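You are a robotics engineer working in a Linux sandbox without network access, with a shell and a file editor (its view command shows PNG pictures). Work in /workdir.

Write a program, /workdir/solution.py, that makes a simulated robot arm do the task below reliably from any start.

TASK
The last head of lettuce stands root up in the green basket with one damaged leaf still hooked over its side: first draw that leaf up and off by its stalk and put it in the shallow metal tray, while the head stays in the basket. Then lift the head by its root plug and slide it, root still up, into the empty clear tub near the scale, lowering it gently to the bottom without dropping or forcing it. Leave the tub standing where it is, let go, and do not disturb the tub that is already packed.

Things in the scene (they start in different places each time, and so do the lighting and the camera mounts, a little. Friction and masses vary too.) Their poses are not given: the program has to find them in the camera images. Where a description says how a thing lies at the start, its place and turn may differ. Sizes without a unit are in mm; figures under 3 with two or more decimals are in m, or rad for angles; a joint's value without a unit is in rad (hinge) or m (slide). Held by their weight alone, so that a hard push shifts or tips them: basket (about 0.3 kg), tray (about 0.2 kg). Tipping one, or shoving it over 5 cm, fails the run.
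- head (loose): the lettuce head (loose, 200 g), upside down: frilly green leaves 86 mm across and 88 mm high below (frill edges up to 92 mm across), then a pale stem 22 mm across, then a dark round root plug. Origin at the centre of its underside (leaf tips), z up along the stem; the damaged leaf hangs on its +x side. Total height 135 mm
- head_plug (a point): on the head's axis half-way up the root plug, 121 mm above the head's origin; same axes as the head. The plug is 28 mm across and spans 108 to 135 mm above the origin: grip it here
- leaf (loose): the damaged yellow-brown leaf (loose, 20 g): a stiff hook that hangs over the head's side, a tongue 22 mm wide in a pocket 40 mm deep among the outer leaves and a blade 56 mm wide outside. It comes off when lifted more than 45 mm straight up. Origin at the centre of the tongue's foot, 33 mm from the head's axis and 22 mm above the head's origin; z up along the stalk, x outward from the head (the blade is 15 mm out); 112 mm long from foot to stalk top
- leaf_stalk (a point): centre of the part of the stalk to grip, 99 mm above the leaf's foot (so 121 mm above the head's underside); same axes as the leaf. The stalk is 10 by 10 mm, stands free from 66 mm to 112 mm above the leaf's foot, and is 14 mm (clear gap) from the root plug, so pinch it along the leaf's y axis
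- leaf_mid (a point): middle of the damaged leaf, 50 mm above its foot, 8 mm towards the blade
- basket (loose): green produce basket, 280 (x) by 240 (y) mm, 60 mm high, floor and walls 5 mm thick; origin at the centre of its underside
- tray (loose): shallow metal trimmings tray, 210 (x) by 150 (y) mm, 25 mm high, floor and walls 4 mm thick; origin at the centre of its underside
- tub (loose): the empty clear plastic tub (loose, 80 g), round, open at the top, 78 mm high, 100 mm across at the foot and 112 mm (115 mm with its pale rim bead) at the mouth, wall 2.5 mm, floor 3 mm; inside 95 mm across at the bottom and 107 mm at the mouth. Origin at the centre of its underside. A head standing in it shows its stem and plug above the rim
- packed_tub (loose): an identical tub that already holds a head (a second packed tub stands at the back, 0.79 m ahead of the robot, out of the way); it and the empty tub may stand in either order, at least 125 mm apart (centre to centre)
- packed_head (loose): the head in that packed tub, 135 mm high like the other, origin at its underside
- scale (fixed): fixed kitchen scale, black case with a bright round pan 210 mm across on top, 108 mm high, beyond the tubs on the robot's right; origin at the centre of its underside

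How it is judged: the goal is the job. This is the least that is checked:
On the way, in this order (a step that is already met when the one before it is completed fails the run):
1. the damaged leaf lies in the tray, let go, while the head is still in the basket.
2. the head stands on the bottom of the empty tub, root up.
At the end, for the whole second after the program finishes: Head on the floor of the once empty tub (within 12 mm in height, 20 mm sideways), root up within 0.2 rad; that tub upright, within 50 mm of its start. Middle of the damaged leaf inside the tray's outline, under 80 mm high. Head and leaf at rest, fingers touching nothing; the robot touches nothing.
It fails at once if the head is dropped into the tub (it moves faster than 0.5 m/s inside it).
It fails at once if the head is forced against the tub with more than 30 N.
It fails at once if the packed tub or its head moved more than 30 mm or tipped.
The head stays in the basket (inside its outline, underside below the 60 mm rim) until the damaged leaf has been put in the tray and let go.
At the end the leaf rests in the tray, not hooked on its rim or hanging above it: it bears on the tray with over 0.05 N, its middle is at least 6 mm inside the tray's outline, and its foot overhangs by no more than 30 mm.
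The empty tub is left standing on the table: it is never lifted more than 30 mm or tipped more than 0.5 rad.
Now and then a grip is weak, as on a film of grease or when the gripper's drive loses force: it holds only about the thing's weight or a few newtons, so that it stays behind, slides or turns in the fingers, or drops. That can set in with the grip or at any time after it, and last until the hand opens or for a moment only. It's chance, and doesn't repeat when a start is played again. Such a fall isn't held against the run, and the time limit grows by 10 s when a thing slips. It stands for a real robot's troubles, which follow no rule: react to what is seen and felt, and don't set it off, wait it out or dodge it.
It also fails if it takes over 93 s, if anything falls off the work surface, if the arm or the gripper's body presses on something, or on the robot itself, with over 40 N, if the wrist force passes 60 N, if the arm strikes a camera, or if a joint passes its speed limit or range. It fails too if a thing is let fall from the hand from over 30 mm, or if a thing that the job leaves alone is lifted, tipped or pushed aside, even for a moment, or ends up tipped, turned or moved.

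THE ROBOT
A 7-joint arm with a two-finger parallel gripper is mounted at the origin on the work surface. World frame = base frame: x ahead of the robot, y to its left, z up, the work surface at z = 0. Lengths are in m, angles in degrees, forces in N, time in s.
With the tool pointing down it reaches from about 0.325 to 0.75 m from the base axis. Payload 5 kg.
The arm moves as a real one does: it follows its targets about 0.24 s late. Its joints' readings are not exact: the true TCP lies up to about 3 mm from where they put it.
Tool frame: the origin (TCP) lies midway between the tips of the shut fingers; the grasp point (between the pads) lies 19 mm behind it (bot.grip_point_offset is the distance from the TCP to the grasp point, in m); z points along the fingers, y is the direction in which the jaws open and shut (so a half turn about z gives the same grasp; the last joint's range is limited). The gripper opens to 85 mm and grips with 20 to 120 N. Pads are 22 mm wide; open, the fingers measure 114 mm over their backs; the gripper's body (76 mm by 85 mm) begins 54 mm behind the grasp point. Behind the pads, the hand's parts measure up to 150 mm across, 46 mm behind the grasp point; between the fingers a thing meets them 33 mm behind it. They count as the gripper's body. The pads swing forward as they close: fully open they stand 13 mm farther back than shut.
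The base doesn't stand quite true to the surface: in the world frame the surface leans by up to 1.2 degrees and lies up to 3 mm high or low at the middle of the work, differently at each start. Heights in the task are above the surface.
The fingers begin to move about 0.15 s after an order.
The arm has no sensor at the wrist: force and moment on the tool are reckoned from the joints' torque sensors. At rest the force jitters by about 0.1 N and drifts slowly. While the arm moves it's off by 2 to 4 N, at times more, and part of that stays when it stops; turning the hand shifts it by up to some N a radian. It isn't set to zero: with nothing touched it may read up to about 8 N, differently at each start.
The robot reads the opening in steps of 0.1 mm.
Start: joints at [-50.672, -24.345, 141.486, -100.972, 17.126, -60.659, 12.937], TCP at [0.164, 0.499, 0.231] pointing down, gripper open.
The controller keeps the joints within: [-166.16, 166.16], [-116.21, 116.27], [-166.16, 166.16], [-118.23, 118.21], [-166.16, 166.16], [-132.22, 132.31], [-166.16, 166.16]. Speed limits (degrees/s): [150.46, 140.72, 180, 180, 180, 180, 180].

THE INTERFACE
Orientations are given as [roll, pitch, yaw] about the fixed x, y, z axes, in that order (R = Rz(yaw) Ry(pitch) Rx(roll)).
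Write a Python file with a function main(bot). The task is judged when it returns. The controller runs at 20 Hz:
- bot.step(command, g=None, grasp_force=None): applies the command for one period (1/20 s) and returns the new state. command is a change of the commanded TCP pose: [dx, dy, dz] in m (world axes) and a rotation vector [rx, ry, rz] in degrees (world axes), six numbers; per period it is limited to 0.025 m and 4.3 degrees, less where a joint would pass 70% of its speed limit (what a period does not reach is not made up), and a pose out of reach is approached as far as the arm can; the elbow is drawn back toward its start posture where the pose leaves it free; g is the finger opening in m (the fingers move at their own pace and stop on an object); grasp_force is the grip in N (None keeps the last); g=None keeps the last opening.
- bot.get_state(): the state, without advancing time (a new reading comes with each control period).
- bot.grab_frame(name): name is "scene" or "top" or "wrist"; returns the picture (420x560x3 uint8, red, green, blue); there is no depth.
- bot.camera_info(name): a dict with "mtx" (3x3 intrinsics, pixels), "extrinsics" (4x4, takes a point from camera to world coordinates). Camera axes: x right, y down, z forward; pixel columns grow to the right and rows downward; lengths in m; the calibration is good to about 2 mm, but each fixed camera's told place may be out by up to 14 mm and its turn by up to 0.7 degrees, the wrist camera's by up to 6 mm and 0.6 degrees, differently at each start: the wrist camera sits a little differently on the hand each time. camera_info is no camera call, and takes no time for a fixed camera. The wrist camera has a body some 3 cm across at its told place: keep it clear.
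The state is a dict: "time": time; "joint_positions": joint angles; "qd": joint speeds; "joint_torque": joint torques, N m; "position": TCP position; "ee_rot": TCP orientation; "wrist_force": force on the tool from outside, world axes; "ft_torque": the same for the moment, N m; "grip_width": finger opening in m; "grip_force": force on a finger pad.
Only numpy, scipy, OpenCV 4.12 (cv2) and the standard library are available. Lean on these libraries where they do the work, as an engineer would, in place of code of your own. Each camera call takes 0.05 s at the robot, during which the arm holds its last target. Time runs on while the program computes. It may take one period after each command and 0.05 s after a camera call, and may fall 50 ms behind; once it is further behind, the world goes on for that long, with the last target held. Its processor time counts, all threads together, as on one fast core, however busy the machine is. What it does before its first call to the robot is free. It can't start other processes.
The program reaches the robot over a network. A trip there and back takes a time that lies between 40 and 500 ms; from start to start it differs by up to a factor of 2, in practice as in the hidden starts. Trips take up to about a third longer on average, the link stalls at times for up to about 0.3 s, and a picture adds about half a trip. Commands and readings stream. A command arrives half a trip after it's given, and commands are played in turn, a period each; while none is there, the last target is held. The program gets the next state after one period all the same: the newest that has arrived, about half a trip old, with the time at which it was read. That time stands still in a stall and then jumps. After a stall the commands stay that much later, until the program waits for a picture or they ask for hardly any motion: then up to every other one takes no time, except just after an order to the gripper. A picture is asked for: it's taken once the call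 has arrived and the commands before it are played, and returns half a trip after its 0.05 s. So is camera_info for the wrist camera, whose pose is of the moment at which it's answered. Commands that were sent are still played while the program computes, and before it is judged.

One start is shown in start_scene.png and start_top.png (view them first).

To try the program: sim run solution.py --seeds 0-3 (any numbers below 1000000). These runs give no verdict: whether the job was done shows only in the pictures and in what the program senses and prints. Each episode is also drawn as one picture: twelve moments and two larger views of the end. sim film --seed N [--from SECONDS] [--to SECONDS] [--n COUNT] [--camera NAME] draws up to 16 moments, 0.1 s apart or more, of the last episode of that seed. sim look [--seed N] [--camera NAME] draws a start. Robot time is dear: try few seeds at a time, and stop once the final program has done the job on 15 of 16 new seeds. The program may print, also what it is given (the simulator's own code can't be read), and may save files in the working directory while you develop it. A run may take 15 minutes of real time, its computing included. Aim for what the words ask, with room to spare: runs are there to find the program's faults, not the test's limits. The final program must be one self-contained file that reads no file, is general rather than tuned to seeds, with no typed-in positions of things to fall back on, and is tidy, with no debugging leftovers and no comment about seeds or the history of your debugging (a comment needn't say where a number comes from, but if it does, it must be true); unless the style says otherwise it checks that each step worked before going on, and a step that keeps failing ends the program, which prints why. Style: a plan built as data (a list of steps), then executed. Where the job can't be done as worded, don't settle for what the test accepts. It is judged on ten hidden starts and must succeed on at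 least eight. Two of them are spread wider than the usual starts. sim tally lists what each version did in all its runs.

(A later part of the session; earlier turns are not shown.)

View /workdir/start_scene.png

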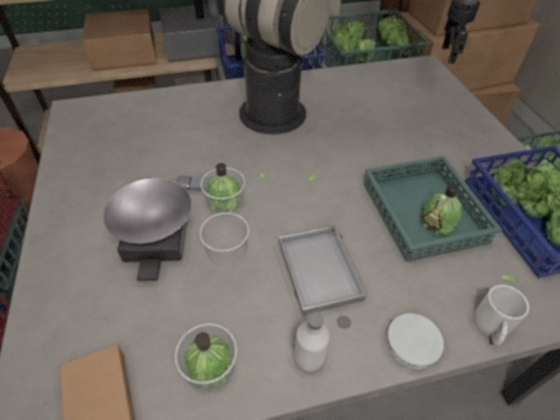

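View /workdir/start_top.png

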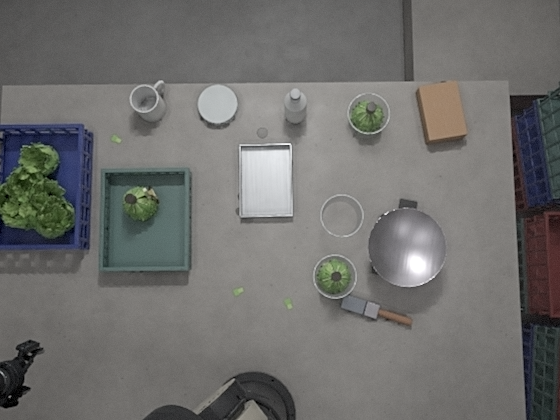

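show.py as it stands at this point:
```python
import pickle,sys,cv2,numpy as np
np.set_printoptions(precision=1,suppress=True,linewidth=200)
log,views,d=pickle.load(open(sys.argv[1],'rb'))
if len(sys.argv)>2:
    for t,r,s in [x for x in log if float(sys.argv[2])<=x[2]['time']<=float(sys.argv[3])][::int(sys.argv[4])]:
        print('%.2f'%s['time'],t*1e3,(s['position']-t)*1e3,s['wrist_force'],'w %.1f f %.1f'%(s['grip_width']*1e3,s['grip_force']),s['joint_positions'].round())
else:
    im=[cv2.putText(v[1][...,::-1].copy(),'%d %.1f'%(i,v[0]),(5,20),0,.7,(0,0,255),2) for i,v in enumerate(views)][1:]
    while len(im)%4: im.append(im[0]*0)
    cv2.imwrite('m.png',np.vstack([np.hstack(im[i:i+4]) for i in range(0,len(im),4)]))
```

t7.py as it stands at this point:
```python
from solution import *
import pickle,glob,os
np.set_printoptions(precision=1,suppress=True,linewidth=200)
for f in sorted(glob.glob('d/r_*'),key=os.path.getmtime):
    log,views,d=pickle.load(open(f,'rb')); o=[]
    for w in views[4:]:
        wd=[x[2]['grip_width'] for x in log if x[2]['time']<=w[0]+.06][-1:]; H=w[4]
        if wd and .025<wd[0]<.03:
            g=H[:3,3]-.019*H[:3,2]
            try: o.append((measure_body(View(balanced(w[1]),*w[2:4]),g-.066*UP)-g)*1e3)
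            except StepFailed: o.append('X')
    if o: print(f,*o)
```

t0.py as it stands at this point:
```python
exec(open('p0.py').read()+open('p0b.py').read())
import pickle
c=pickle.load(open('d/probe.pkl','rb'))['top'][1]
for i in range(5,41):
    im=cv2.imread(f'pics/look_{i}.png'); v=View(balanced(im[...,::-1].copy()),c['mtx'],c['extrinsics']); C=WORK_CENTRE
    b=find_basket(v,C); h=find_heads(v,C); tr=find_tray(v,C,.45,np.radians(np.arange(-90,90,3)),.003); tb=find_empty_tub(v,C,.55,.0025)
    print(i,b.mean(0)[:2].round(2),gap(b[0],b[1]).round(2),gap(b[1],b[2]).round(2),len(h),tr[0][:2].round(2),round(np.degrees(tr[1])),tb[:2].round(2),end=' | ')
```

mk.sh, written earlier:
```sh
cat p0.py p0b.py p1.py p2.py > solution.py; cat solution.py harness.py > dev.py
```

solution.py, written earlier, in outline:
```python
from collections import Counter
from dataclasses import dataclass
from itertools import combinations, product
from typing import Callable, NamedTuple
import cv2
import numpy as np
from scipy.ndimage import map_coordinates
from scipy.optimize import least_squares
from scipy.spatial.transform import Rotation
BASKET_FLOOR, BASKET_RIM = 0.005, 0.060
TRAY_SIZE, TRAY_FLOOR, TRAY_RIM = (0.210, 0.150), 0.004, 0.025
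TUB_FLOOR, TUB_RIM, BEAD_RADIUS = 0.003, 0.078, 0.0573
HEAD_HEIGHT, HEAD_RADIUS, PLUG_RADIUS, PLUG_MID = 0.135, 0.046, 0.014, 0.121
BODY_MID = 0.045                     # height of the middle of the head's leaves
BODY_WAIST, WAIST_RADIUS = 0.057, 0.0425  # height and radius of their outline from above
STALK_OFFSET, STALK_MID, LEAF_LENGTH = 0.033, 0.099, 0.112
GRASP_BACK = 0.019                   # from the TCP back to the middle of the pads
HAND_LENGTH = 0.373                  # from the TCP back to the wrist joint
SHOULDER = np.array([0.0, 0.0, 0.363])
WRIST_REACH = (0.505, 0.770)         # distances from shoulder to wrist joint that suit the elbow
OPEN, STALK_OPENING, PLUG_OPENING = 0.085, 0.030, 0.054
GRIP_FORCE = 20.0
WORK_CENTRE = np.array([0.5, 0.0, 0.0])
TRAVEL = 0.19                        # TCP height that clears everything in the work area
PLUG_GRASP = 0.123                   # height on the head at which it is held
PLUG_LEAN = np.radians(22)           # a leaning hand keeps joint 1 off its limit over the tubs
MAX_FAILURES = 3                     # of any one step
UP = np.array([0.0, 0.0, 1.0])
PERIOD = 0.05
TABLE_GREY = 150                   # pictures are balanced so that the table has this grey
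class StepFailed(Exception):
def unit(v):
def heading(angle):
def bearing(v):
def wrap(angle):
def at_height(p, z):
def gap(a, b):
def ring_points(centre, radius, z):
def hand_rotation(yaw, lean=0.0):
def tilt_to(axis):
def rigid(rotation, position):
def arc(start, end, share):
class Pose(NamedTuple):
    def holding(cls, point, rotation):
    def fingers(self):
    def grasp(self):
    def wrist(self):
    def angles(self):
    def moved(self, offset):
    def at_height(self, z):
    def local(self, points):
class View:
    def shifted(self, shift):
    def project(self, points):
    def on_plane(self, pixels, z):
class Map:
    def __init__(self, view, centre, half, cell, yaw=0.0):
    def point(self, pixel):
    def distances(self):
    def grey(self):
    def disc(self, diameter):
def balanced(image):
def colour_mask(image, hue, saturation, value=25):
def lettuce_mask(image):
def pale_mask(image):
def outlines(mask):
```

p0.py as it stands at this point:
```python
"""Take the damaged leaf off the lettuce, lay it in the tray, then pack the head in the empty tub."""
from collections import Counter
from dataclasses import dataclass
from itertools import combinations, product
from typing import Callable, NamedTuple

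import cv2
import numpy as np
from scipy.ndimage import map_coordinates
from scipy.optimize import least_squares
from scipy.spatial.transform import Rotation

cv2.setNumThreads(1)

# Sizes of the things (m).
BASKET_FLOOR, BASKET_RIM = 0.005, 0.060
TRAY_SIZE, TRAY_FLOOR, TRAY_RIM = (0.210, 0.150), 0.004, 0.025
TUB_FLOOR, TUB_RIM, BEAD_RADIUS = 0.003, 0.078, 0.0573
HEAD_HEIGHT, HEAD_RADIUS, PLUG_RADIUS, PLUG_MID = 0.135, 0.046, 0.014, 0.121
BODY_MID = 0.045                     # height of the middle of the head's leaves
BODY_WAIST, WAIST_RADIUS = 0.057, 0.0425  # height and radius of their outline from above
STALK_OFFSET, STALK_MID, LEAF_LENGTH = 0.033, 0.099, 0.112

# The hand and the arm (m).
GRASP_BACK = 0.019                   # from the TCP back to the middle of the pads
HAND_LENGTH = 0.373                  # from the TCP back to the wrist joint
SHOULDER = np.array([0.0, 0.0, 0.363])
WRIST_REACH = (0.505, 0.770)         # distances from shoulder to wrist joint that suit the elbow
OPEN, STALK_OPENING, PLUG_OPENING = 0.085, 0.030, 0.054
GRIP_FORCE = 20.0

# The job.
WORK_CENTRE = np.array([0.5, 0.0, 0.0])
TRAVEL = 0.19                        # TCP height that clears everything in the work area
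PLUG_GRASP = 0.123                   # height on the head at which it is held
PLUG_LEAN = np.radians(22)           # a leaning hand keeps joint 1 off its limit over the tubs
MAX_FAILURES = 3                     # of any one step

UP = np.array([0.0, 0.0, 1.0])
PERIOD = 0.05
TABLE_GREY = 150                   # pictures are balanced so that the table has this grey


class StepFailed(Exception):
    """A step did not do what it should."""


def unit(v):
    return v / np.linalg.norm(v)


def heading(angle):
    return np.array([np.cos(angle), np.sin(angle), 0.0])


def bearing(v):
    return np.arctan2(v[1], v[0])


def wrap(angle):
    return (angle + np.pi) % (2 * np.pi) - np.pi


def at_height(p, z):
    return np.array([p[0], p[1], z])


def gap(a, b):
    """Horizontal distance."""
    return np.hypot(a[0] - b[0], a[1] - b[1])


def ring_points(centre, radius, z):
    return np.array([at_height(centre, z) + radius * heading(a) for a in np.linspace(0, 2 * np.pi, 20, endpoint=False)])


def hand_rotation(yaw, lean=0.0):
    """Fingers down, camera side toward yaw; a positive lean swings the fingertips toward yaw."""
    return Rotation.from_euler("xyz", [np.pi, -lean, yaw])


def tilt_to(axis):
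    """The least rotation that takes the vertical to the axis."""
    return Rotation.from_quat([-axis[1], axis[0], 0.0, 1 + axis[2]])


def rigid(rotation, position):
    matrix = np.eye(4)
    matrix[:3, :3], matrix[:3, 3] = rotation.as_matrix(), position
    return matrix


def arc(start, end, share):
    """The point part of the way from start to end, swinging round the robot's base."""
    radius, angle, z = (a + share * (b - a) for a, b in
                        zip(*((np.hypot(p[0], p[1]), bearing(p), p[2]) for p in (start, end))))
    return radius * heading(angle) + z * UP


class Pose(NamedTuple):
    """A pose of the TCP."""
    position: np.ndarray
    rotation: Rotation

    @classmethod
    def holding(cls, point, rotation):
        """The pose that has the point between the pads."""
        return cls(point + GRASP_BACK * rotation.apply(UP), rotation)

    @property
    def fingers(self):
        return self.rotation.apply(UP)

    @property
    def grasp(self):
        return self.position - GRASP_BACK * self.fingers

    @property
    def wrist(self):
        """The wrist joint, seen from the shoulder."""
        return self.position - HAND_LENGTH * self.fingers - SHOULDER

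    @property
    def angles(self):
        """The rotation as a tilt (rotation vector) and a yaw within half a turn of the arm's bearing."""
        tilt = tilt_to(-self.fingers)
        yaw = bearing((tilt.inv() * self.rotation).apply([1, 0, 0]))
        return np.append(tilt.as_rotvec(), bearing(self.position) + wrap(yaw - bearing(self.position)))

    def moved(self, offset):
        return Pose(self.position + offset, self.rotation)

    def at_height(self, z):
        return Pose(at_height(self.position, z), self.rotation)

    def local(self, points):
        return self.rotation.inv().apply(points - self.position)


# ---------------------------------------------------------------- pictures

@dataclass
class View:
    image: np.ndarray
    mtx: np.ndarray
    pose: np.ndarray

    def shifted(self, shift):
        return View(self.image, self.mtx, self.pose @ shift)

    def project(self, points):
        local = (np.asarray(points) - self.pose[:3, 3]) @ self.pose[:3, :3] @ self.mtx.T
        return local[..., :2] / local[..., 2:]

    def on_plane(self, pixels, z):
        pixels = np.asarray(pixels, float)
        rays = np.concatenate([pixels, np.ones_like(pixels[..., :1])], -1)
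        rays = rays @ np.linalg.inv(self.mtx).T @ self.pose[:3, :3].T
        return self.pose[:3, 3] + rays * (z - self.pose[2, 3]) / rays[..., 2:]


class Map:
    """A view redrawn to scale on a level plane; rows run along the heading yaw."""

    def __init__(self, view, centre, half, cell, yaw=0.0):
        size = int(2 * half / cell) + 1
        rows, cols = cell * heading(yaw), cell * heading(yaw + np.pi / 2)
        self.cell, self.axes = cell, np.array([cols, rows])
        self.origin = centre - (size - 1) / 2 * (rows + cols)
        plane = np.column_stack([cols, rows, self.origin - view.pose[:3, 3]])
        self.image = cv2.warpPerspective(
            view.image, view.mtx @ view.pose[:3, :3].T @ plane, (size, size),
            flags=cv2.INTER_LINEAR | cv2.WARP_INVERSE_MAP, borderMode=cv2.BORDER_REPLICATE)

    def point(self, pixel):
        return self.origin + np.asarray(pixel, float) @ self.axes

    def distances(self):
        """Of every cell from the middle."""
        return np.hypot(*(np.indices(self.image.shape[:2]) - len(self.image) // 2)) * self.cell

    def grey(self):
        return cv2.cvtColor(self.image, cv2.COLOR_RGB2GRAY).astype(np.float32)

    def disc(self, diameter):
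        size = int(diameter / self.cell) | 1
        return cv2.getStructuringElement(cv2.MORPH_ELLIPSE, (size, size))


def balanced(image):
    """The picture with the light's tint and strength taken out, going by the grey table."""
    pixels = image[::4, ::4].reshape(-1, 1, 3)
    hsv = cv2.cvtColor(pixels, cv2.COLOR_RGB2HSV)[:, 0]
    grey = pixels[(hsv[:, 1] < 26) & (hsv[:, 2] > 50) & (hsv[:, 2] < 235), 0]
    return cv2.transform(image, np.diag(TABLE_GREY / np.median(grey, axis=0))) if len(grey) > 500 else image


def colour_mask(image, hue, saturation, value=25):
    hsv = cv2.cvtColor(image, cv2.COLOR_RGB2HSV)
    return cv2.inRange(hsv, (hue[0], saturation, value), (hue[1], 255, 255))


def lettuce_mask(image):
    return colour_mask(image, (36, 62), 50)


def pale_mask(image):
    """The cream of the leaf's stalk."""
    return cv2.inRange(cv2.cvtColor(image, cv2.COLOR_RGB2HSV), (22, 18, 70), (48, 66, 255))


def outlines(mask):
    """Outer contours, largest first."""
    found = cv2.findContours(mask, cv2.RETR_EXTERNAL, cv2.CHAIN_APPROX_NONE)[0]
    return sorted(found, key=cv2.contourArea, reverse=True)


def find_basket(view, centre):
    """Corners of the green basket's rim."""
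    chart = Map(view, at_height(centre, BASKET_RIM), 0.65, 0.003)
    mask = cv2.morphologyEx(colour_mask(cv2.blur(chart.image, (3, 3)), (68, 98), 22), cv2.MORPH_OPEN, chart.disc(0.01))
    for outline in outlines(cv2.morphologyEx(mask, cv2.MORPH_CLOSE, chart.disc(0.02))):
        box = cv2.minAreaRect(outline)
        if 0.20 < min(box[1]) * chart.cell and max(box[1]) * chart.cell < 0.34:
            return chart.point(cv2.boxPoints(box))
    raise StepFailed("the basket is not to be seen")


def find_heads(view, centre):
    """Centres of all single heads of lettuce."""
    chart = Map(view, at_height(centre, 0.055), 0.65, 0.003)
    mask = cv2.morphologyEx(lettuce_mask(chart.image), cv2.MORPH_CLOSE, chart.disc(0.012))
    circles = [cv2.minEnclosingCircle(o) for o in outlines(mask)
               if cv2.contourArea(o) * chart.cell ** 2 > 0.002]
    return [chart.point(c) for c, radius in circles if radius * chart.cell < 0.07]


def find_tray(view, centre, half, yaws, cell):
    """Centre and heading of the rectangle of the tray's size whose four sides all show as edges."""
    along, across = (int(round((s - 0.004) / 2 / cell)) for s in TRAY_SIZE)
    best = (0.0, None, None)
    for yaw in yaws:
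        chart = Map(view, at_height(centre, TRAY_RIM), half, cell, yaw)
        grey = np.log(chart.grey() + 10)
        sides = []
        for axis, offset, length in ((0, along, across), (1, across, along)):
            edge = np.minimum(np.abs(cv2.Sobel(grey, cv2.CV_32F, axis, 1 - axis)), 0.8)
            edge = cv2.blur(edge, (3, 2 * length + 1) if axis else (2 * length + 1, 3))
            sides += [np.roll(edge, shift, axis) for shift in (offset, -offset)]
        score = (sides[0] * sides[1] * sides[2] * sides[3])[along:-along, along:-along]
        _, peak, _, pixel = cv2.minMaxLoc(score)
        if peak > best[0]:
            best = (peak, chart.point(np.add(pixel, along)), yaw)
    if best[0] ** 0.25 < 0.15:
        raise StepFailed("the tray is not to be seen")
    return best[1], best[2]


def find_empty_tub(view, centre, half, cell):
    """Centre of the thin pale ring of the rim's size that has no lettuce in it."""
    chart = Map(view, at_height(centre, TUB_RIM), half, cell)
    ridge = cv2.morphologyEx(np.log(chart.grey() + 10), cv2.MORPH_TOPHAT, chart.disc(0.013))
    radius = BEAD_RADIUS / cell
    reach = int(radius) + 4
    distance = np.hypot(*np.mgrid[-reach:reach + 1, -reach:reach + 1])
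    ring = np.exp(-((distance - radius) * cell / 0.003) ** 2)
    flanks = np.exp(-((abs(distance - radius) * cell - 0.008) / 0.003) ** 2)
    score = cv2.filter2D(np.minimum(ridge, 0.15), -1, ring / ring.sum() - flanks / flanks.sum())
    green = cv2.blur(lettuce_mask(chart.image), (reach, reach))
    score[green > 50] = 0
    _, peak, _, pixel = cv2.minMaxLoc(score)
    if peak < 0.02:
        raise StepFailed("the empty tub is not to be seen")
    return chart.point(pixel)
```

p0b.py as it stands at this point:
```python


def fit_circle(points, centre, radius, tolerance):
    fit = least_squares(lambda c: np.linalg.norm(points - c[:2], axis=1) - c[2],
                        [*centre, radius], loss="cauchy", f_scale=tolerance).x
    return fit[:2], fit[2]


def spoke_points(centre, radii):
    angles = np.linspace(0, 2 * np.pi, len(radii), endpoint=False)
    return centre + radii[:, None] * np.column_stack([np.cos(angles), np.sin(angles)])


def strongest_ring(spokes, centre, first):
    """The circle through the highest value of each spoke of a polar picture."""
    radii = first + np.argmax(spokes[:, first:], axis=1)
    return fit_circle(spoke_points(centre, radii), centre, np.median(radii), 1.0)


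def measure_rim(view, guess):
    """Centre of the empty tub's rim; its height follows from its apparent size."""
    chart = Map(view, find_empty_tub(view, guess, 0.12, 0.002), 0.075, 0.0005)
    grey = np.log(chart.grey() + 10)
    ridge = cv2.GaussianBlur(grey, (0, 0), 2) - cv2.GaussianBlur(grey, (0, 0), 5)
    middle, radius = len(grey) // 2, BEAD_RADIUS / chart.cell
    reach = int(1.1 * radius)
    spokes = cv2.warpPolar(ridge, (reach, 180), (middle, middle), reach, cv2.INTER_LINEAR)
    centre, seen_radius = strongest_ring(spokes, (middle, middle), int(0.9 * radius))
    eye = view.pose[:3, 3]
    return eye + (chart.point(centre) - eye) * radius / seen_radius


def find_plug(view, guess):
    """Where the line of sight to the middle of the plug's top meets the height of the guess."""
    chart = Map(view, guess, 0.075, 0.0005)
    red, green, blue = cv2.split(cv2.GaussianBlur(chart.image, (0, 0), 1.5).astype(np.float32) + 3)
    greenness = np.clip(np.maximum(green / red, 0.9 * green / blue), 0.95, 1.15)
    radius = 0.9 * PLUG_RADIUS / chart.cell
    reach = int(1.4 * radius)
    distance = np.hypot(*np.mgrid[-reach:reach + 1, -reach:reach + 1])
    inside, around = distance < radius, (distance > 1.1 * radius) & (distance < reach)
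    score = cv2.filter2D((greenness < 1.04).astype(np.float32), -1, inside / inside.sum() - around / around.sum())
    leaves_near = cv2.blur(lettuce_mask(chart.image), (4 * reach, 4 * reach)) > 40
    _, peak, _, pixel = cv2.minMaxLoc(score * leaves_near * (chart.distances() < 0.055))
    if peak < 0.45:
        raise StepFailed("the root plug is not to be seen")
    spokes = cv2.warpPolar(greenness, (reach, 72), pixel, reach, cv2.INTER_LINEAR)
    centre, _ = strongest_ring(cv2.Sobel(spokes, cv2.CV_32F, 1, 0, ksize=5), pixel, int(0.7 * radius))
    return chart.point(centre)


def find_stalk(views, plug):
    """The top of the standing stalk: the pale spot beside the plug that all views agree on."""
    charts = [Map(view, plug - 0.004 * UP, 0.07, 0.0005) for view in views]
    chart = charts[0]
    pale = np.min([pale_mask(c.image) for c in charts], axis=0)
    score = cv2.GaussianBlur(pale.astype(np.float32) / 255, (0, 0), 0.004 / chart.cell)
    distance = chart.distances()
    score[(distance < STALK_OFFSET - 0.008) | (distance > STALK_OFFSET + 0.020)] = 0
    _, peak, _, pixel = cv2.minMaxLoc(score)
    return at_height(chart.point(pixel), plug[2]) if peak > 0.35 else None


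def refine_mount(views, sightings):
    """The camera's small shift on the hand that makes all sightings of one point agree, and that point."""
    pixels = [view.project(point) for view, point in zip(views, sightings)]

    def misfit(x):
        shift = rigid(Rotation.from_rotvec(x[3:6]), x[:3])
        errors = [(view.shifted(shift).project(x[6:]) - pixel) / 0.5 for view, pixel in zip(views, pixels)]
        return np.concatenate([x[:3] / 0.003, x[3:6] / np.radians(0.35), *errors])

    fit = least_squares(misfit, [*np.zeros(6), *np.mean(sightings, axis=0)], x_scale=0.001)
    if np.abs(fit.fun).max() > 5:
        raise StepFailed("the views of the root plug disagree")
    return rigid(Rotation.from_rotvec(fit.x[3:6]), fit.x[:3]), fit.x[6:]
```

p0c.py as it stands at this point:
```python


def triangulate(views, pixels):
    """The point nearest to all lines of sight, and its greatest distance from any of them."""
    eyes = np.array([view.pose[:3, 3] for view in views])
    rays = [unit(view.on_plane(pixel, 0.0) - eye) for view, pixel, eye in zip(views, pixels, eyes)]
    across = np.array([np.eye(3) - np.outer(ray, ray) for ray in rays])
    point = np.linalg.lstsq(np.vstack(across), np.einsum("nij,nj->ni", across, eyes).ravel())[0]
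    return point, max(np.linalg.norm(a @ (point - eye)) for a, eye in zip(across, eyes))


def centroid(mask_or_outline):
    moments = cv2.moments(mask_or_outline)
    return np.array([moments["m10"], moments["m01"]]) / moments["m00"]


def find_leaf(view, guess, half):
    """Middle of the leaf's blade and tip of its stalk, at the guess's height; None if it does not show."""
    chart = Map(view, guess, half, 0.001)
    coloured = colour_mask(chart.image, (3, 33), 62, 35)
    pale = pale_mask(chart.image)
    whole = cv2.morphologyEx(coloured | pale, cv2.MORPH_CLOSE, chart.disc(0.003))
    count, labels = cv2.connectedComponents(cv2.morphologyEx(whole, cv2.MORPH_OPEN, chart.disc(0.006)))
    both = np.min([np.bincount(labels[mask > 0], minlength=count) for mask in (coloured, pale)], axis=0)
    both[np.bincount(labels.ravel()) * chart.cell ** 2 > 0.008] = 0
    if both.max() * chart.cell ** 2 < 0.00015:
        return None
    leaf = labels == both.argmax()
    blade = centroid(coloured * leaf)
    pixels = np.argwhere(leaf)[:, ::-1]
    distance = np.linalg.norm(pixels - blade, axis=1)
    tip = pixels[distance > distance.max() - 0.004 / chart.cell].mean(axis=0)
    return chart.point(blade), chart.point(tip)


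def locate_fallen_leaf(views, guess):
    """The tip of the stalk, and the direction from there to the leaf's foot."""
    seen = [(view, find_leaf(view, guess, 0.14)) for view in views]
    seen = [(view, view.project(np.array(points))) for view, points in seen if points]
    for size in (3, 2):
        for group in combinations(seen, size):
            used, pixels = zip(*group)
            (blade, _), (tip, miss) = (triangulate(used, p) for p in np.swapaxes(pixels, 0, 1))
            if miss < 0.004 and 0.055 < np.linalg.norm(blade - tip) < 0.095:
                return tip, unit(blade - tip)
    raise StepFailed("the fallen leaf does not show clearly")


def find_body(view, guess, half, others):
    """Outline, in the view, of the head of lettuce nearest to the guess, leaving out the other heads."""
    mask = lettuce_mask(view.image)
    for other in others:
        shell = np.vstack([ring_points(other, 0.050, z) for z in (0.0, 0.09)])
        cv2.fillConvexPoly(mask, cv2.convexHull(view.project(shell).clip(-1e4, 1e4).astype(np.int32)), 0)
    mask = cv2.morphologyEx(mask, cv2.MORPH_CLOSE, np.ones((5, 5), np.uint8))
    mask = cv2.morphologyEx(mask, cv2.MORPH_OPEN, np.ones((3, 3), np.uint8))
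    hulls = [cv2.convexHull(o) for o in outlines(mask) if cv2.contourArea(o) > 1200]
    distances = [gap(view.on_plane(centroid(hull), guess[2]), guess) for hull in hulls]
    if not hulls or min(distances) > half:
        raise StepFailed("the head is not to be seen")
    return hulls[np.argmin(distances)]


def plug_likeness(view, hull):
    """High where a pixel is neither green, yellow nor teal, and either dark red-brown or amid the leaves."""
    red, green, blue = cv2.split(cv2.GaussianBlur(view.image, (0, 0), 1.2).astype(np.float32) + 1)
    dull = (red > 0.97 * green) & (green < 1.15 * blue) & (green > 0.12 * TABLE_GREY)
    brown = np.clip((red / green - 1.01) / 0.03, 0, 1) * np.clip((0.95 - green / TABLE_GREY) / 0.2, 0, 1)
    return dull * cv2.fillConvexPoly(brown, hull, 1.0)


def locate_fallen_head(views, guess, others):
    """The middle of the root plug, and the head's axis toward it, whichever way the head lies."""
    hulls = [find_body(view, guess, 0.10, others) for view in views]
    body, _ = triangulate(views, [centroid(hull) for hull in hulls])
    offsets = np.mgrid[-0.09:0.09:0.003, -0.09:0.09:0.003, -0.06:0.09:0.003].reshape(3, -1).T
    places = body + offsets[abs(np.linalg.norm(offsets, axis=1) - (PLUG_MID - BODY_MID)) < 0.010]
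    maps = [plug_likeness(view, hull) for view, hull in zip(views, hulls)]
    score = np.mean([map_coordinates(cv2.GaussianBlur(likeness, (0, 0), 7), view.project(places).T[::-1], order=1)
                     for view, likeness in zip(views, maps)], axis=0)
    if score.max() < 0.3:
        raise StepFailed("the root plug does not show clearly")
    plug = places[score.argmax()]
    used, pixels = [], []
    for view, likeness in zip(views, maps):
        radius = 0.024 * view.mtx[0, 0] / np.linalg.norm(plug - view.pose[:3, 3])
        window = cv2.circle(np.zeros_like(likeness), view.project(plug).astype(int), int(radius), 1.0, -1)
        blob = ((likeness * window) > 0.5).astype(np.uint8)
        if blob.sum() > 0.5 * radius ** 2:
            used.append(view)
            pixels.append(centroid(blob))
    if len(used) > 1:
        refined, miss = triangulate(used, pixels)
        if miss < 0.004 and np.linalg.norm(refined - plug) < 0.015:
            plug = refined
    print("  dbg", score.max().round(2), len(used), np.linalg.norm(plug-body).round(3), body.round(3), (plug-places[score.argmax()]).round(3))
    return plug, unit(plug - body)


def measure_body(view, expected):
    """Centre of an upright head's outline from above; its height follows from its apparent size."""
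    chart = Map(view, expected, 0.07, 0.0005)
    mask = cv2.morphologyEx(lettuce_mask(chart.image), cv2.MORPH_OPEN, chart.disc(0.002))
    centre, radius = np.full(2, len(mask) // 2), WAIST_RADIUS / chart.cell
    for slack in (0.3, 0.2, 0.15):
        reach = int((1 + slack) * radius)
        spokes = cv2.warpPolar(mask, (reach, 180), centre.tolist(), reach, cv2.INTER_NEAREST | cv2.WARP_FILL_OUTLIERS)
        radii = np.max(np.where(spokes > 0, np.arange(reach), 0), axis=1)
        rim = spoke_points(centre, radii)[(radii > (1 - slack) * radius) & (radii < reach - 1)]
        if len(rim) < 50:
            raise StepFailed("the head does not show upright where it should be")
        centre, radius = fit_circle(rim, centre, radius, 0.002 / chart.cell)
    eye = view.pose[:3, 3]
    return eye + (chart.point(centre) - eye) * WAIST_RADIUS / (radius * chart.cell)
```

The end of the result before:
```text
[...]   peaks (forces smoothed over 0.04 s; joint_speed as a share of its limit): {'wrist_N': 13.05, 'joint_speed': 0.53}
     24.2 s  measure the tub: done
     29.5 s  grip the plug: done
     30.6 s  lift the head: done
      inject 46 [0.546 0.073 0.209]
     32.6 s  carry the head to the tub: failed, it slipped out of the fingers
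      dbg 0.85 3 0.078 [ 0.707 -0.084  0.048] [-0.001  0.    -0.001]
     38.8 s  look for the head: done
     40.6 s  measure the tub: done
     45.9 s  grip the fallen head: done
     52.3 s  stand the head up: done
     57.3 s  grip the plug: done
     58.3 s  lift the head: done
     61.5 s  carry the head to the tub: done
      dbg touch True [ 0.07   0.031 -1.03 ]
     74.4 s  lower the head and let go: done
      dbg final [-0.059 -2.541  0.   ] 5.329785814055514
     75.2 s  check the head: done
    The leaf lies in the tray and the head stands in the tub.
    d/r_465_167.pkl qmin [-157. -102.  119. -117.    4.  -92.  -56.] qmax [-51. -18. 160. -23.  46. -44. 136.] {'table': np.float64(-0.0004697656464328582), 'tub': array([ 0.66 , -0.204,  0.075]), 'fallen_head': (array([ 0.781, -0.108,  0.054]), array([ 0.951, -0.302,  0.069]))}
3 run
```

```bash
cd /workdir; cat > t6.py <<'E'
from solution import *
import pickle
np.set_printoptions(precision=4,suppress=True)
L=lambda f:[View(*v[1:4]) for v in pickle.load(open(f,'rb'))[1]]
V=L('d/r_625_179.pkl')[1:4]; g=np.array([.625,.179,.14]); ims=[];P=[]
for v in V:
    g=find_plug(v,g); P.append(g); ims.append(cv2.circle(v.image[...,::-1].copy(),v.project(g).round().astype(int),3,(0,0,255),-1))
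sh,p=refine_mount(V,P); print(p)
C=[Map(v.shifted(sh),p-.004*UP,.07,.0005) for v in V]
ims.append(cv2.resize(np.dstack([pale_mask(c.image) for c in C]),(560,420)))
for c in C: ims.append(cv2.resize(c.image[...,::-1],(560,420)))
ims.append(ims[0]*0)
for c in C: print(cv2.cvtColor(c.image,cv2.COLOR_RGB2HSV)[205:235:6,110:190:8].reshape(5,-1))
V=L('d/r_464_285.pkl'); ims+=[V[i].image[...,::-1] for i in (9,11,13,16)]
cv2.imwrite('m.png',np.vstack([np.hstack(ims[i:i+4]) for i in range(0,12,4)]))
E
python3 t6.py; sim film --seed 16 --from 22 --to 56 --n 16 --camera wrist; python3 - <<'E'
import pickle,numpy as np
for f in ('464_285','538_269','452_88'):
    log=pickle.load(open(f'/workdir/d/r_{f}.pkl','rb'))[0]; F=np.array([x[2]['wrist_force'][2] for x in log]); T=[x[2]['time'] for x in log]; F-=np.median(F)
    print(f,[(round(T[i],1),round(F[i])) for i in range(1,len(F)-1) if F[i]>10 and F[i]==F[max(0,i-15):i+15].max()])
E
```

View /workdir/m.png

View /workdir/pics/part_2_16.png

```text
[0.6084 0.1712 0.1338]
[[ 55  45  97  50  60 179  45  87 190  46 106 183  46 107 189  46 111 186
   47 107 179  45 107 181  46 102 180  49  80 186]
 [ 28  96  48  79  36 136  53  66 147  47  97 179  48  90 184  48  90 182
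   49  90 172  48 102 163  54  58 159  62  45 152]
 [ 30 108  45  84  33 145  75  40 141  50  82 153  51  78 144  49  81 167
   58  51 151  58  52 153  83  36 147  86  33 156]
 [ 84  25 144  87  35 146  86  35 152  70  43 147  81  41 144  80  38 146
   86  37 144  86  36 149  86  34 159  86  32 158]
 [ 86  36 149  86  36 148  86  36 149  86  36 149  85  37 150  86  37 150
   86  35 153  86  35 155  87  33 155  87  32 157]]
[[ 29  41 211  30  28 255  42  80 208  43 109 177  42  93 215  44  99 219
   46 112 233  46 109 240  46 103 238  30  31 255]
 [ 28 111  92  35 178  76  43  73 221  47  78 196  47  74 217  46 108 218
   46 108 230  46 109 234  46 115 227  45 102 238]
 [ 43  30 163  33 255  29  36 147  73  39 175  48  63  57  94  49  77 222
   47 101 219  47 102 223  47 107 220  47 103 226]
 [ 86  33 177  78  24 180  33 144  62  32 121  74  38  92  50  63  51 174
   51  78 194  48  92 216  48 103 208  48  97 212]
 [ 89  41 175  86  36 176  58  30 129  38  38 106  76  24 159  85  43 172
   72  46 172  52  74 187  58  54 181  67  49 165]]
[[  0   0 255  43 100 255  42  92 255  43 101 255  30   5 255  41 104 255
   42  93 255  48  73 238  71  42 205  86  39 195]
 [ 42  92 243  44 106 255  43  96 255  43 103 255  41  23 249  42  96 255
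   44  90 255  62  45 206  86  38 200  87  39 188]
 [ 45 108 251  44 106 255  45 109 255  45 111 251  43  95 250  44  86 255
   51  59 234  82  39 198  86  38 201  87  38 194]
 [ 46 108 240  46 104 252  47 100 254  47  96 253  46  97 246  50  67 239
   83  38 194  87  35 209  86  38 204  87  39 191]
 [ 47 104 223  45  88 255  47  95 243  48  82 245  68  43 192  74  38 202
   88  33 206  86  38 204  87  36 205  87  38 194]]
picture: /workdir/pics/part_2_16.png
464_285 [(45.1, 13), (59.5, 13), (63.6, 31), (88.4, 12)]
538_269 [(50.6, 11), (70.1, 24)]
452_88 [(37.9, 17), (90.5, 11)]
```

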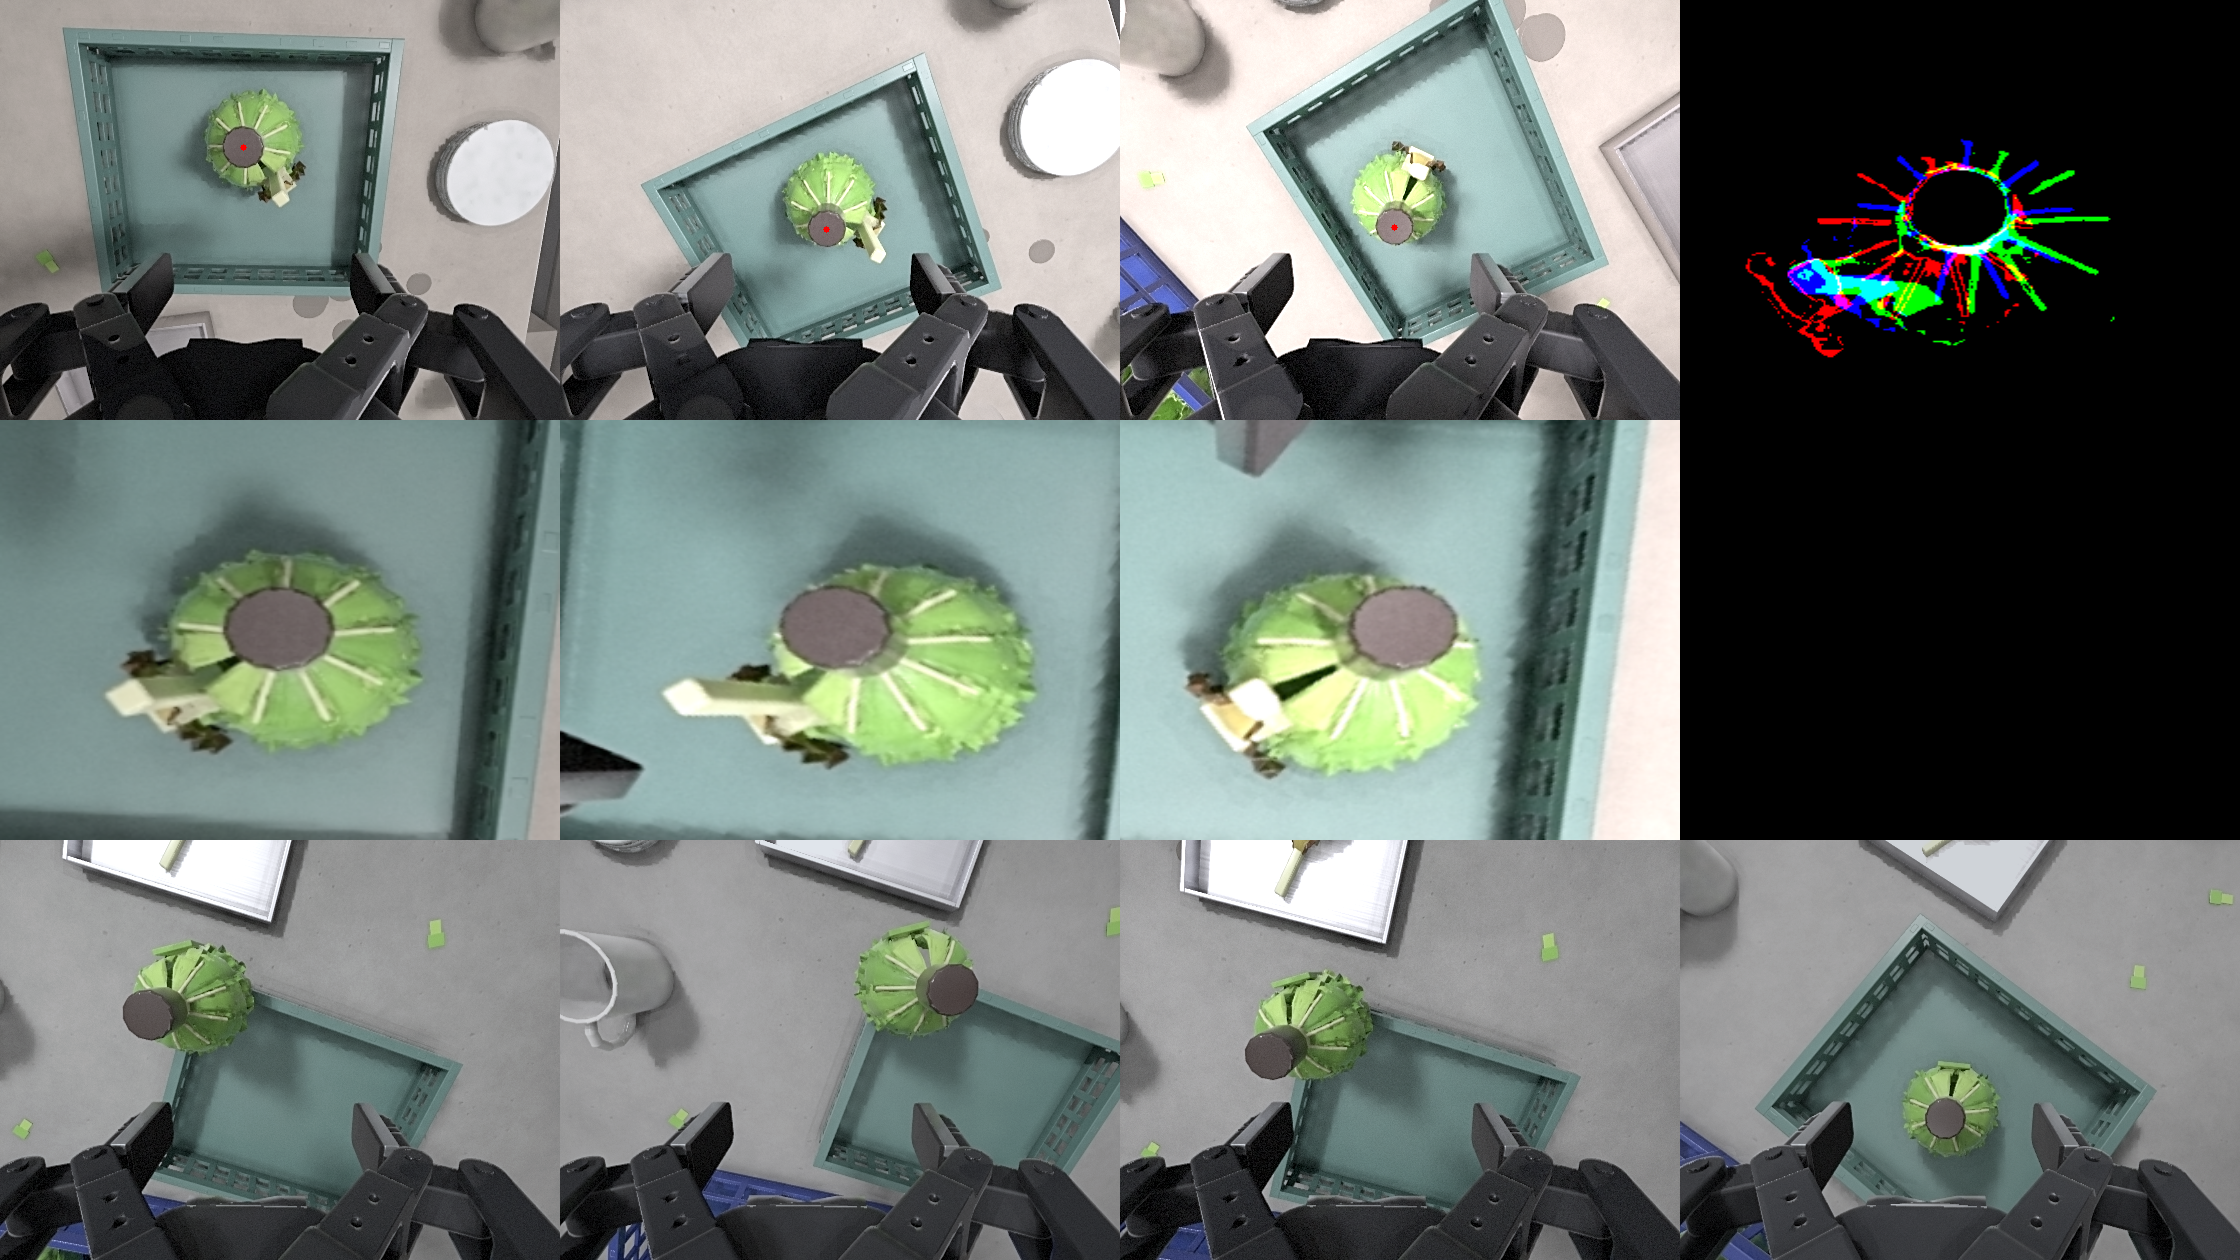

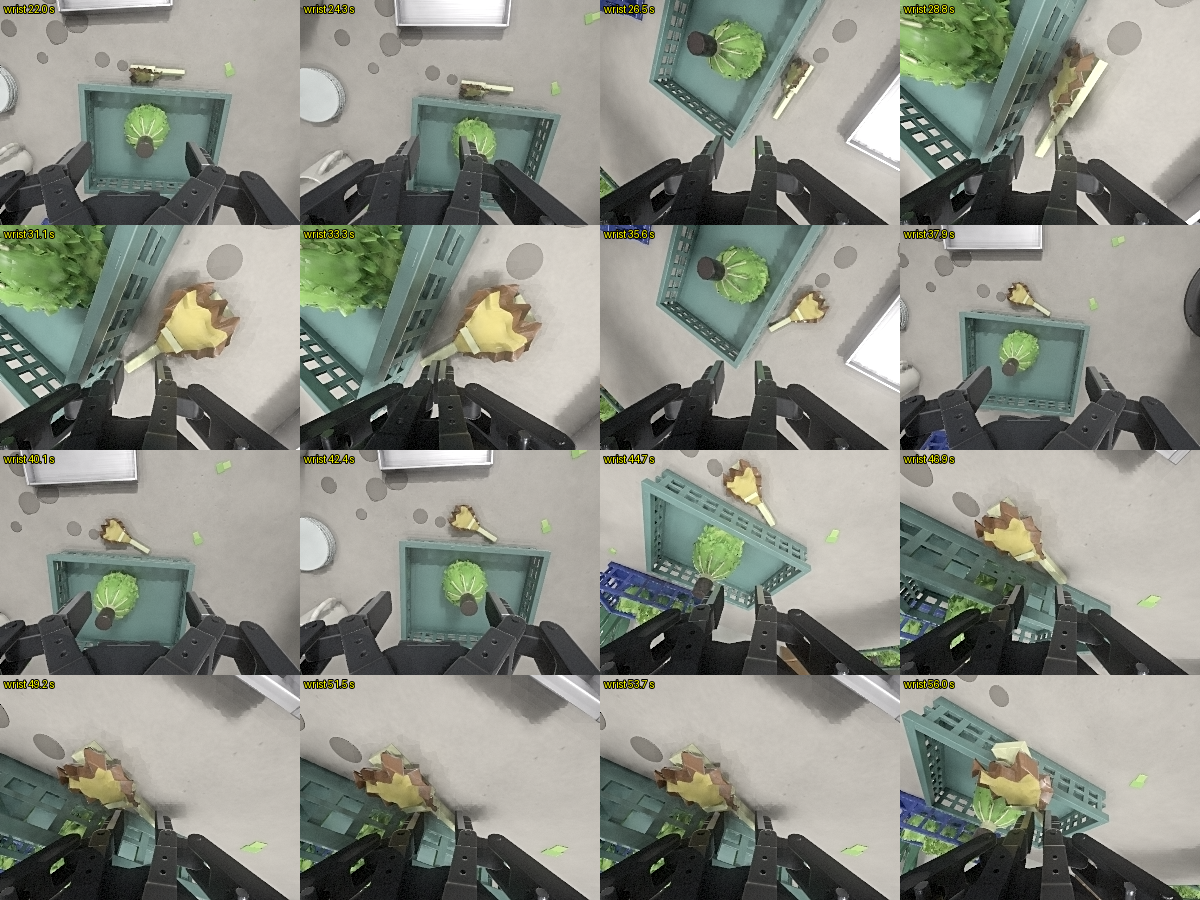

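```bash
cd /workdir; python3 show.py d/r_538_269.pkl 69.2 70.6 1 | cut -c1-80; python3 - <<'E'
s=open('p0.py').read()
a=s.index("    pixels = image[::4"); b=s.index("def colour_mask")
s=s[:a]+'''    pixels = image[::4, ::4].reshape(-1, 1, 3)
    hue, saturation, value = cv2.cvtColor(pixels, cv2.COLOR_RGB2HSV)[:, 0].T
    teal = (hue > 68) & (hue < 100) & (saturation > 12)
    grey = pixels[(saturation < 40) & (value > 50) & (value < 240) & ~teal, 0]
    if len(grey) < 500:
        return image
    scaled = image * (TABLE_GREY / np.median(grey, axis=0)).astype(np.float32)
    brightest = np.maximum.reduce(cv2.split(scaled))[..., None]
    return (scaled * (255 / np.maximum(brightest, 255))).round().astype(np.uint8)


'''+s[b:]
open('p0.py','w').write(s)
s=open('p0b.py').read()
s=s.replace("np.min([pale_mask(c.image) for c in charts], axis=0)","np.min([pale_mask(c.image) | glare_mask(c.image) for c in charts], axis=0)")
open('p0b.py','w').write(s)
s=open('p0.py').read()
s=s.replace('''def outlines''','''def glare_mask(image):
    return cv2.inRange(cv2.cvtColor(image, cv2.COLOR_RGB2HSV), (0, 0, 185), (180, 20, 255))


def outlines''')
open('p0.py','w').write(s)
s=open('p0c.py').read()
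s=s.replace('''    mask = cv2.morphologyEx(lettuce_mask(chart.image), cv2.MORPH_OPEN, chart.disc(0.002))
''','''    _, green, blue = cv2.split(chart.image)
    mask = cv2.morphologyEx((green > 1.25 * blue + 4).astype(np.uint8), cv2.MORPH_OPEN, chart.disc(0.002))
''')
s=s.replace('''    return plug, unit(plug - body)''','''    axis = unit(plug - body)
    only_top_shows = np.clip((axis[2] - 0.8) / 0.15, 0, 1)
    return plug - only_top_shows * (HEAD_HEIGHT - PLUG_MID) * axis, axis''')
open('p0c.py','w').write(s)
E
sh mk.sh; python3 t7.py; python3 t6.py | head -1; python3 t0.py | tr '|' '\n' | awk '{printf "%s | ", $0}' | cut -c1-2600; python3 -c "
from solution import *
import time
im=cv2.imread('start_top.png'); t=time.process_time(); balanced(im); print(time.process_time()-t)"
```

```text
69.24 [ 347.2 -289.1  105.6] [0.1 0.1 0.8] [ 1.9 -1.1 -5.1] w 27.3 f 20.2 [-146.
69.29 [ 347.2 -289.1  105.6] [0.  0.1 0.8] [ 1.9 -1.1 -5.2] w 27.3 f 20.2 [-146.
69.32 [ 347.2 -289.1  105.5] [0.  0.1 0.8] [ 1.9 -1.3 -5.3] w 27.3 f 20.2 [-146.
69.33 [ 347.2 -289.1  105.4] [0.1 0.1 0.9] [ 1.8 -1.  -5.2] w 27.3 f 20.2 [-146.
69.38 [ 347.2 -289.1  105.4] [0.  0.1 0.9] [ 1.9 -0.8 -5.3] w 27.3 f 20.2 [-146.
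69.47 [ 347.2 -289.1  105.3] [0.1 0.1 0.9] [ 2.2 -0.8 -5.5] w 27.3 f 20.2 [-146.
69.52 [ 347.2 -289.1  105.2] [0.  0.1 0.9] [ 1.8 -1.2 -5.5] w 27.3 f 20.2 [-146.
69.57 [ 347.2 -289.1  105.2] [0.  0.1 0.9] [ 2.  -0.9 -5.7] w 27.3 f 20.2 [-146.
69.63 [ 347.2 -289.1  105.1] [0.  0.1 0.9] [ 2.3  0.1 -2.1] w 27.3 f 20.4 [-146.
69.68 [ 347.2 -289.1  106. ] [ 0.   0.  -0.1] [2.5 0.4 1.1] w 27.3 f 20.7 [-146.
69.74 [ 347.2 -289.1  107. ] [ 0.  -0.  -1.1] [2.9 0.9 3.8] w 27.3 f 21.0 [-146.
69.78 [ 347.2 -289.1  107. ] [ 0.  -0.  -1.1] [2.9 1.3 5.9] w 27.3 f 21.2 [-146.
69.83 [ 347.2 -289.1  107. ] [ 0.  -0.  -1.1] [3.2 1.4 8.9] w 27.3 f 21.5 [-146.
69.88 [ 347.2 -289.1  107. ] [-0.  -0.1 -1.1] [ 3.5  2.1 12.3] w 27.3 f 21.8 [-1
69.92 [ 347.2 -289.1  107. ] [-0.  -0.1 -1.1] [ 3.8  2.4 15.2] w 27.3 f 22.0 [-1
69.97 [ 347.2 -289.1  107. ] [-0.  -0.1 -1.1] [ 3.7  2.8 17.7] w 27.3 f 22.2 [-1
70.04 [ 347.2 -289.1  107. ] [-0.  -0.1 -1.1] [ 3.8  2.7 18. ] w 27.3 f 22.3 [-1
70.10 [ 347.2 -289.1  107. ] [-0.  -0.1 -1.1] [ 3.8  3.  18.2] w 27.3 f 22.3 [-1
70.15 [ 347.2 -289.1  107. ] [-0.  -0.1 -1.1] [ 3.6  2.5 16.9] w 27.3 f 22.2 [-1
70.16 [ 347.2 -289.1  107. ] [-0.  -0.1 -1.1] [ 3.4  2.4 15.9] w 27.3 f 22.1 [-1
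70.17 [ 347.2 -289.1  107. ] [ 0.  -0.1 -1.1] [ 3.2  1.7 13.8] w 27.3 f 21.9 [-1
70.22 [ 347.2 -289.1  107. ] [ 0.  -0.1 -1. ] [ 1.1 -1.6 -4.4] w 29.8 f 0.0 [-14
70.34 [ 347.2 -289.1  107. ] [-0.2 -0.  -0.8] [ 1.1 -1.3 -4.7] w 46.9 f 0.0 [-14
70.38 [ 347.2 -289.1  107. ] [-0.3 -0.1 -0.6] [ 0.5 -1.5 -4.3] w 51.7 f 0.0 [-14
70.42 [ 347.2 -289.1  107. ] [-0.3 -0.1 -0.5] [ 1.1 -1.4 -4.8] w 58.8 f 0.0 [-14
70.48 [ 347.2 -289.1  107.7] [-0.3 -0.1 -1. ] [ 1.1 -1.9 -4.8] w 60.0 f 0.0 [-14
70.53 [ 347.2 -289.1  109.8] [-0.3 -0.1 -3. ] [ 0.9 -1.9 -4.9] w 60.0 f 0.0 [-14
70.58 [ 347.2 -289.1  113.3] [-0.2 -0.  -6.4] [ 1.  -1.9 -4.9] w 60.0 f 0.0 [-14
d/r_649_98.pkl [ -0.4  -0.6 -65. ] [ -0.7  -0.3 -67.6] [ -1.3   0.5 -68.6]
d/r_420_307.pkl [ -0.1  -1.1 -63.9] [ -1.1   0.8 -69.6] [ -1.4   1.1 -69.3]
d/r_546_283.pkl [ -1.   -1.5 -64.7]
d/r_543_185.pkl [  0.1   0.2 -63.6]
d/r_359_264.pkl [  0.9  -1.3 -70.1] [  2.   -1.8 -71.2]
d/r_505_232.pkl [ -2.1  -2.3 -63.3] [ -2.4  -2.2 -63.1]
d/r_606_123.pkl [ -2.2  -2.3 -65.7] [ -2.5  -1.6 -67.9]
d/r_554_265.pkl [ -1.9  -0.1 -69.6] [ -2.3   0.1 -71. ]
d/r_584_194.pkl [  0.8  -3.  -70.3] [ -0.1   0.1 -69.2]
d/r_478_310.pkl [ -0.8  -0.3 -70.8] [ -0.4   0.2 -74.3]
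d/r_513_156.pkl [  1.4  -0.7 -66.6] [  1.7  -0.6 -67.1]
d/r_637_247.pkl [ -0.   -0.5 -69.5] [ -0.   -0.6 -70.8]
d/r_471_142.pkl [ -0.7  -2.8 -65.4] [ -0.8  -2.8 -65.5]
d/r_497_285.pkl [ -0.2  -2.2 -65.5] [ -0.2  -2.3 -66.9]
d/r_550_251.pkl [ -0.   -0.6 -64.1] [ -0.6   0.1 -66.5]
d/r_452_88.pkl [ -2.2  -3.8 -69.1] [ -2.9  -3.7 -71.2]
d/r_465_167.pkl [  0.7  -1.3 -68.5] [  0.1  -0.5 -70.8]
d/r_538_269.pkl [ -2.6   0.5 -71. ] [ -2.5   0.9 -72.2]
d/r_464_285.pkl [ -1.1  -1.6 -68.5] [ -1.   -1.6 -69.1]
[0.6084 0.1712 0.1338]
5 [0.56 0.28] 0.29 0.25 3 [ 0.63 -0.06] 3 [ 0.52 -0.36]  |  6 [0.66 0.22] 0.29 0.26 3 [ 0.55 -0.04] 3 [ 0.61 -0.25]  |  7 [0.52 0.13] 0.29 0.25 3 [ 0.52 -0.13] 3 [ 0.7  -0.15]  |  8 [0.58 0.12] 0.29 0.25 3 [ 0.47 -0.15] -3 [ 0.39 -0.32]  |  9 [0.48 0.26] 0.26 0.29 3 [0.53 0.03] 0 [ 0.55 -0.32]  |  10 [0.59 0.18] 0.25 0.29 3 [ 0.51 -0.07] 6 [ 0.67 -0.2 ]  |  11 [0.65 0.14] 0.29 0.25 3 [ 0.54 -0.09] 3 [ 0.62 -0.26]  |  12 [0.61 0.21] 0.28 0.25 3 [ 0.42 -0.14] -3 [ 0.34 -0.31]  |  13 [0.61 0.21] 0.29 0.25 3 [ 0.52 -0.08] -3 [ 0.68 -0.23]  |  14 [0.52 0.25] 0.28 0.25 3 [ 0.58 -0.08] 3 [ 0.56 -0.25]  |  15 [0.53 0.14] 0.25 0.29 3 [ 0.46 -0.12] -3 [ 0.62 -0.28]  |  16 [0.66 0.24] 0.29 0.25 3 [ 0.65 -0.02] -6 [ 0.53 -0.19]  |  17 [0.49 0.18] 0.28 0.25 3 [ 0.57 -0.15] 6 [ 0.37 -0.33]  |  18 [0.62 0.22] 0.29 0.25 3 [ 0.59 -0.06] 0 [ 0.6  -0.23]  |  19 [0.45 0.12] 0.28 0.24 3 [ 0.69 -0.13] 0 [ 0.6  -0.33]  |  20 [0.51 0.26] 0.29 0.26 3 [ 0.47 -0.  ] 3 [ 0.46 -0.17]  |  21 [0.49 0.15] 0.25 0.28 3 [ 0.6  -0.09] -6 [ 0.58 -0.27]  |  22 [0.58 0.14] 0.29 0.25 3 [ 0.42 -0.12] 3 [ 0.61 -0.23]  |  23 [0.56 0.21] 0.26 0.29 3 [ 0.47 -0.09] -3 [ 0.36 -0.31]  |  24 [0.48 0.26] 0.28 0.25 3 [ 0.65 -0.01] -3 [ 0.6  -0.23]  |  25 [0.48 0.12] 0.29 0.25 3 [ 0.42 -0.13] 3 [ 0.66 -0.24]  |  26 [0.49 0.3 ] 0.28 0.25 3 [ 0.58 -0.04] -3 [ 0.52 -0.24]  |  27 [0.61 0.26] 0.25 0.29 3 [ 0.46 -0.02] -6 [ 0.63 -0.14]  |  28 [0.51 0.13] 0.28 0.25 3 [ 0.5  -0.14] -3 [ 0.68 -0.23]  |  29 [0.46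 0.28] 0.29 0.25 3 [0.49 0.03] 3 [ 0.58 -0.23]  |  30 [0.44 0.22] 0.29 0.25 3 [ 0.43 -0.08] 3 [ 0.34 -0.31]  |  31 [0.47 0.22] 0.25 0.29 3 [ 0.45 -0.03] 0 [ 0.58 -0.2 ]  |  32 [0.51 0.21] 0.29 0.25 3 [ 0.6  -0.12] -3 [ 0.4  -0.26]  |  33 [0.63 0.21] 0.29 0.25 3 [ 0.65 -0.14] -3 [ 0.46 -0.17]  |  34 [0.46 0.13] 0.29 0.25 3 [ 0.53 -0.1 ] -6 [ 0.39 -0.26]  |  35 [0.53 0.17] 0.29 0.25 3 [ 0.48 -0.06] 3 [ 0.62 -0.28]  |  36 [0.48 0.22] 0.26 0.29 3 [ 0.64 -0.04] 6 [ 0.6  -0.21]  |  37 [0.51 0.31] 0.29 0.26 3 [ 0.43 -0.09] -3 [ 0.56 -0.29]  |  38 [0.62 0.29] 0.26 0.29 3 [ 0.57 -0.15] 3 [ 0.52 -0.38]  |  39 [0.5  0.14] 0.25 0.28 3 [ 0.51 -0.08] -3 [ 0.41 -0.29]  |  40 [0.59 0.2 ] 0.29 0.25 3 [ 0.64 -0.04] -3 [ 0.52 -0.25]  |   | 
0.007659301999999979
```

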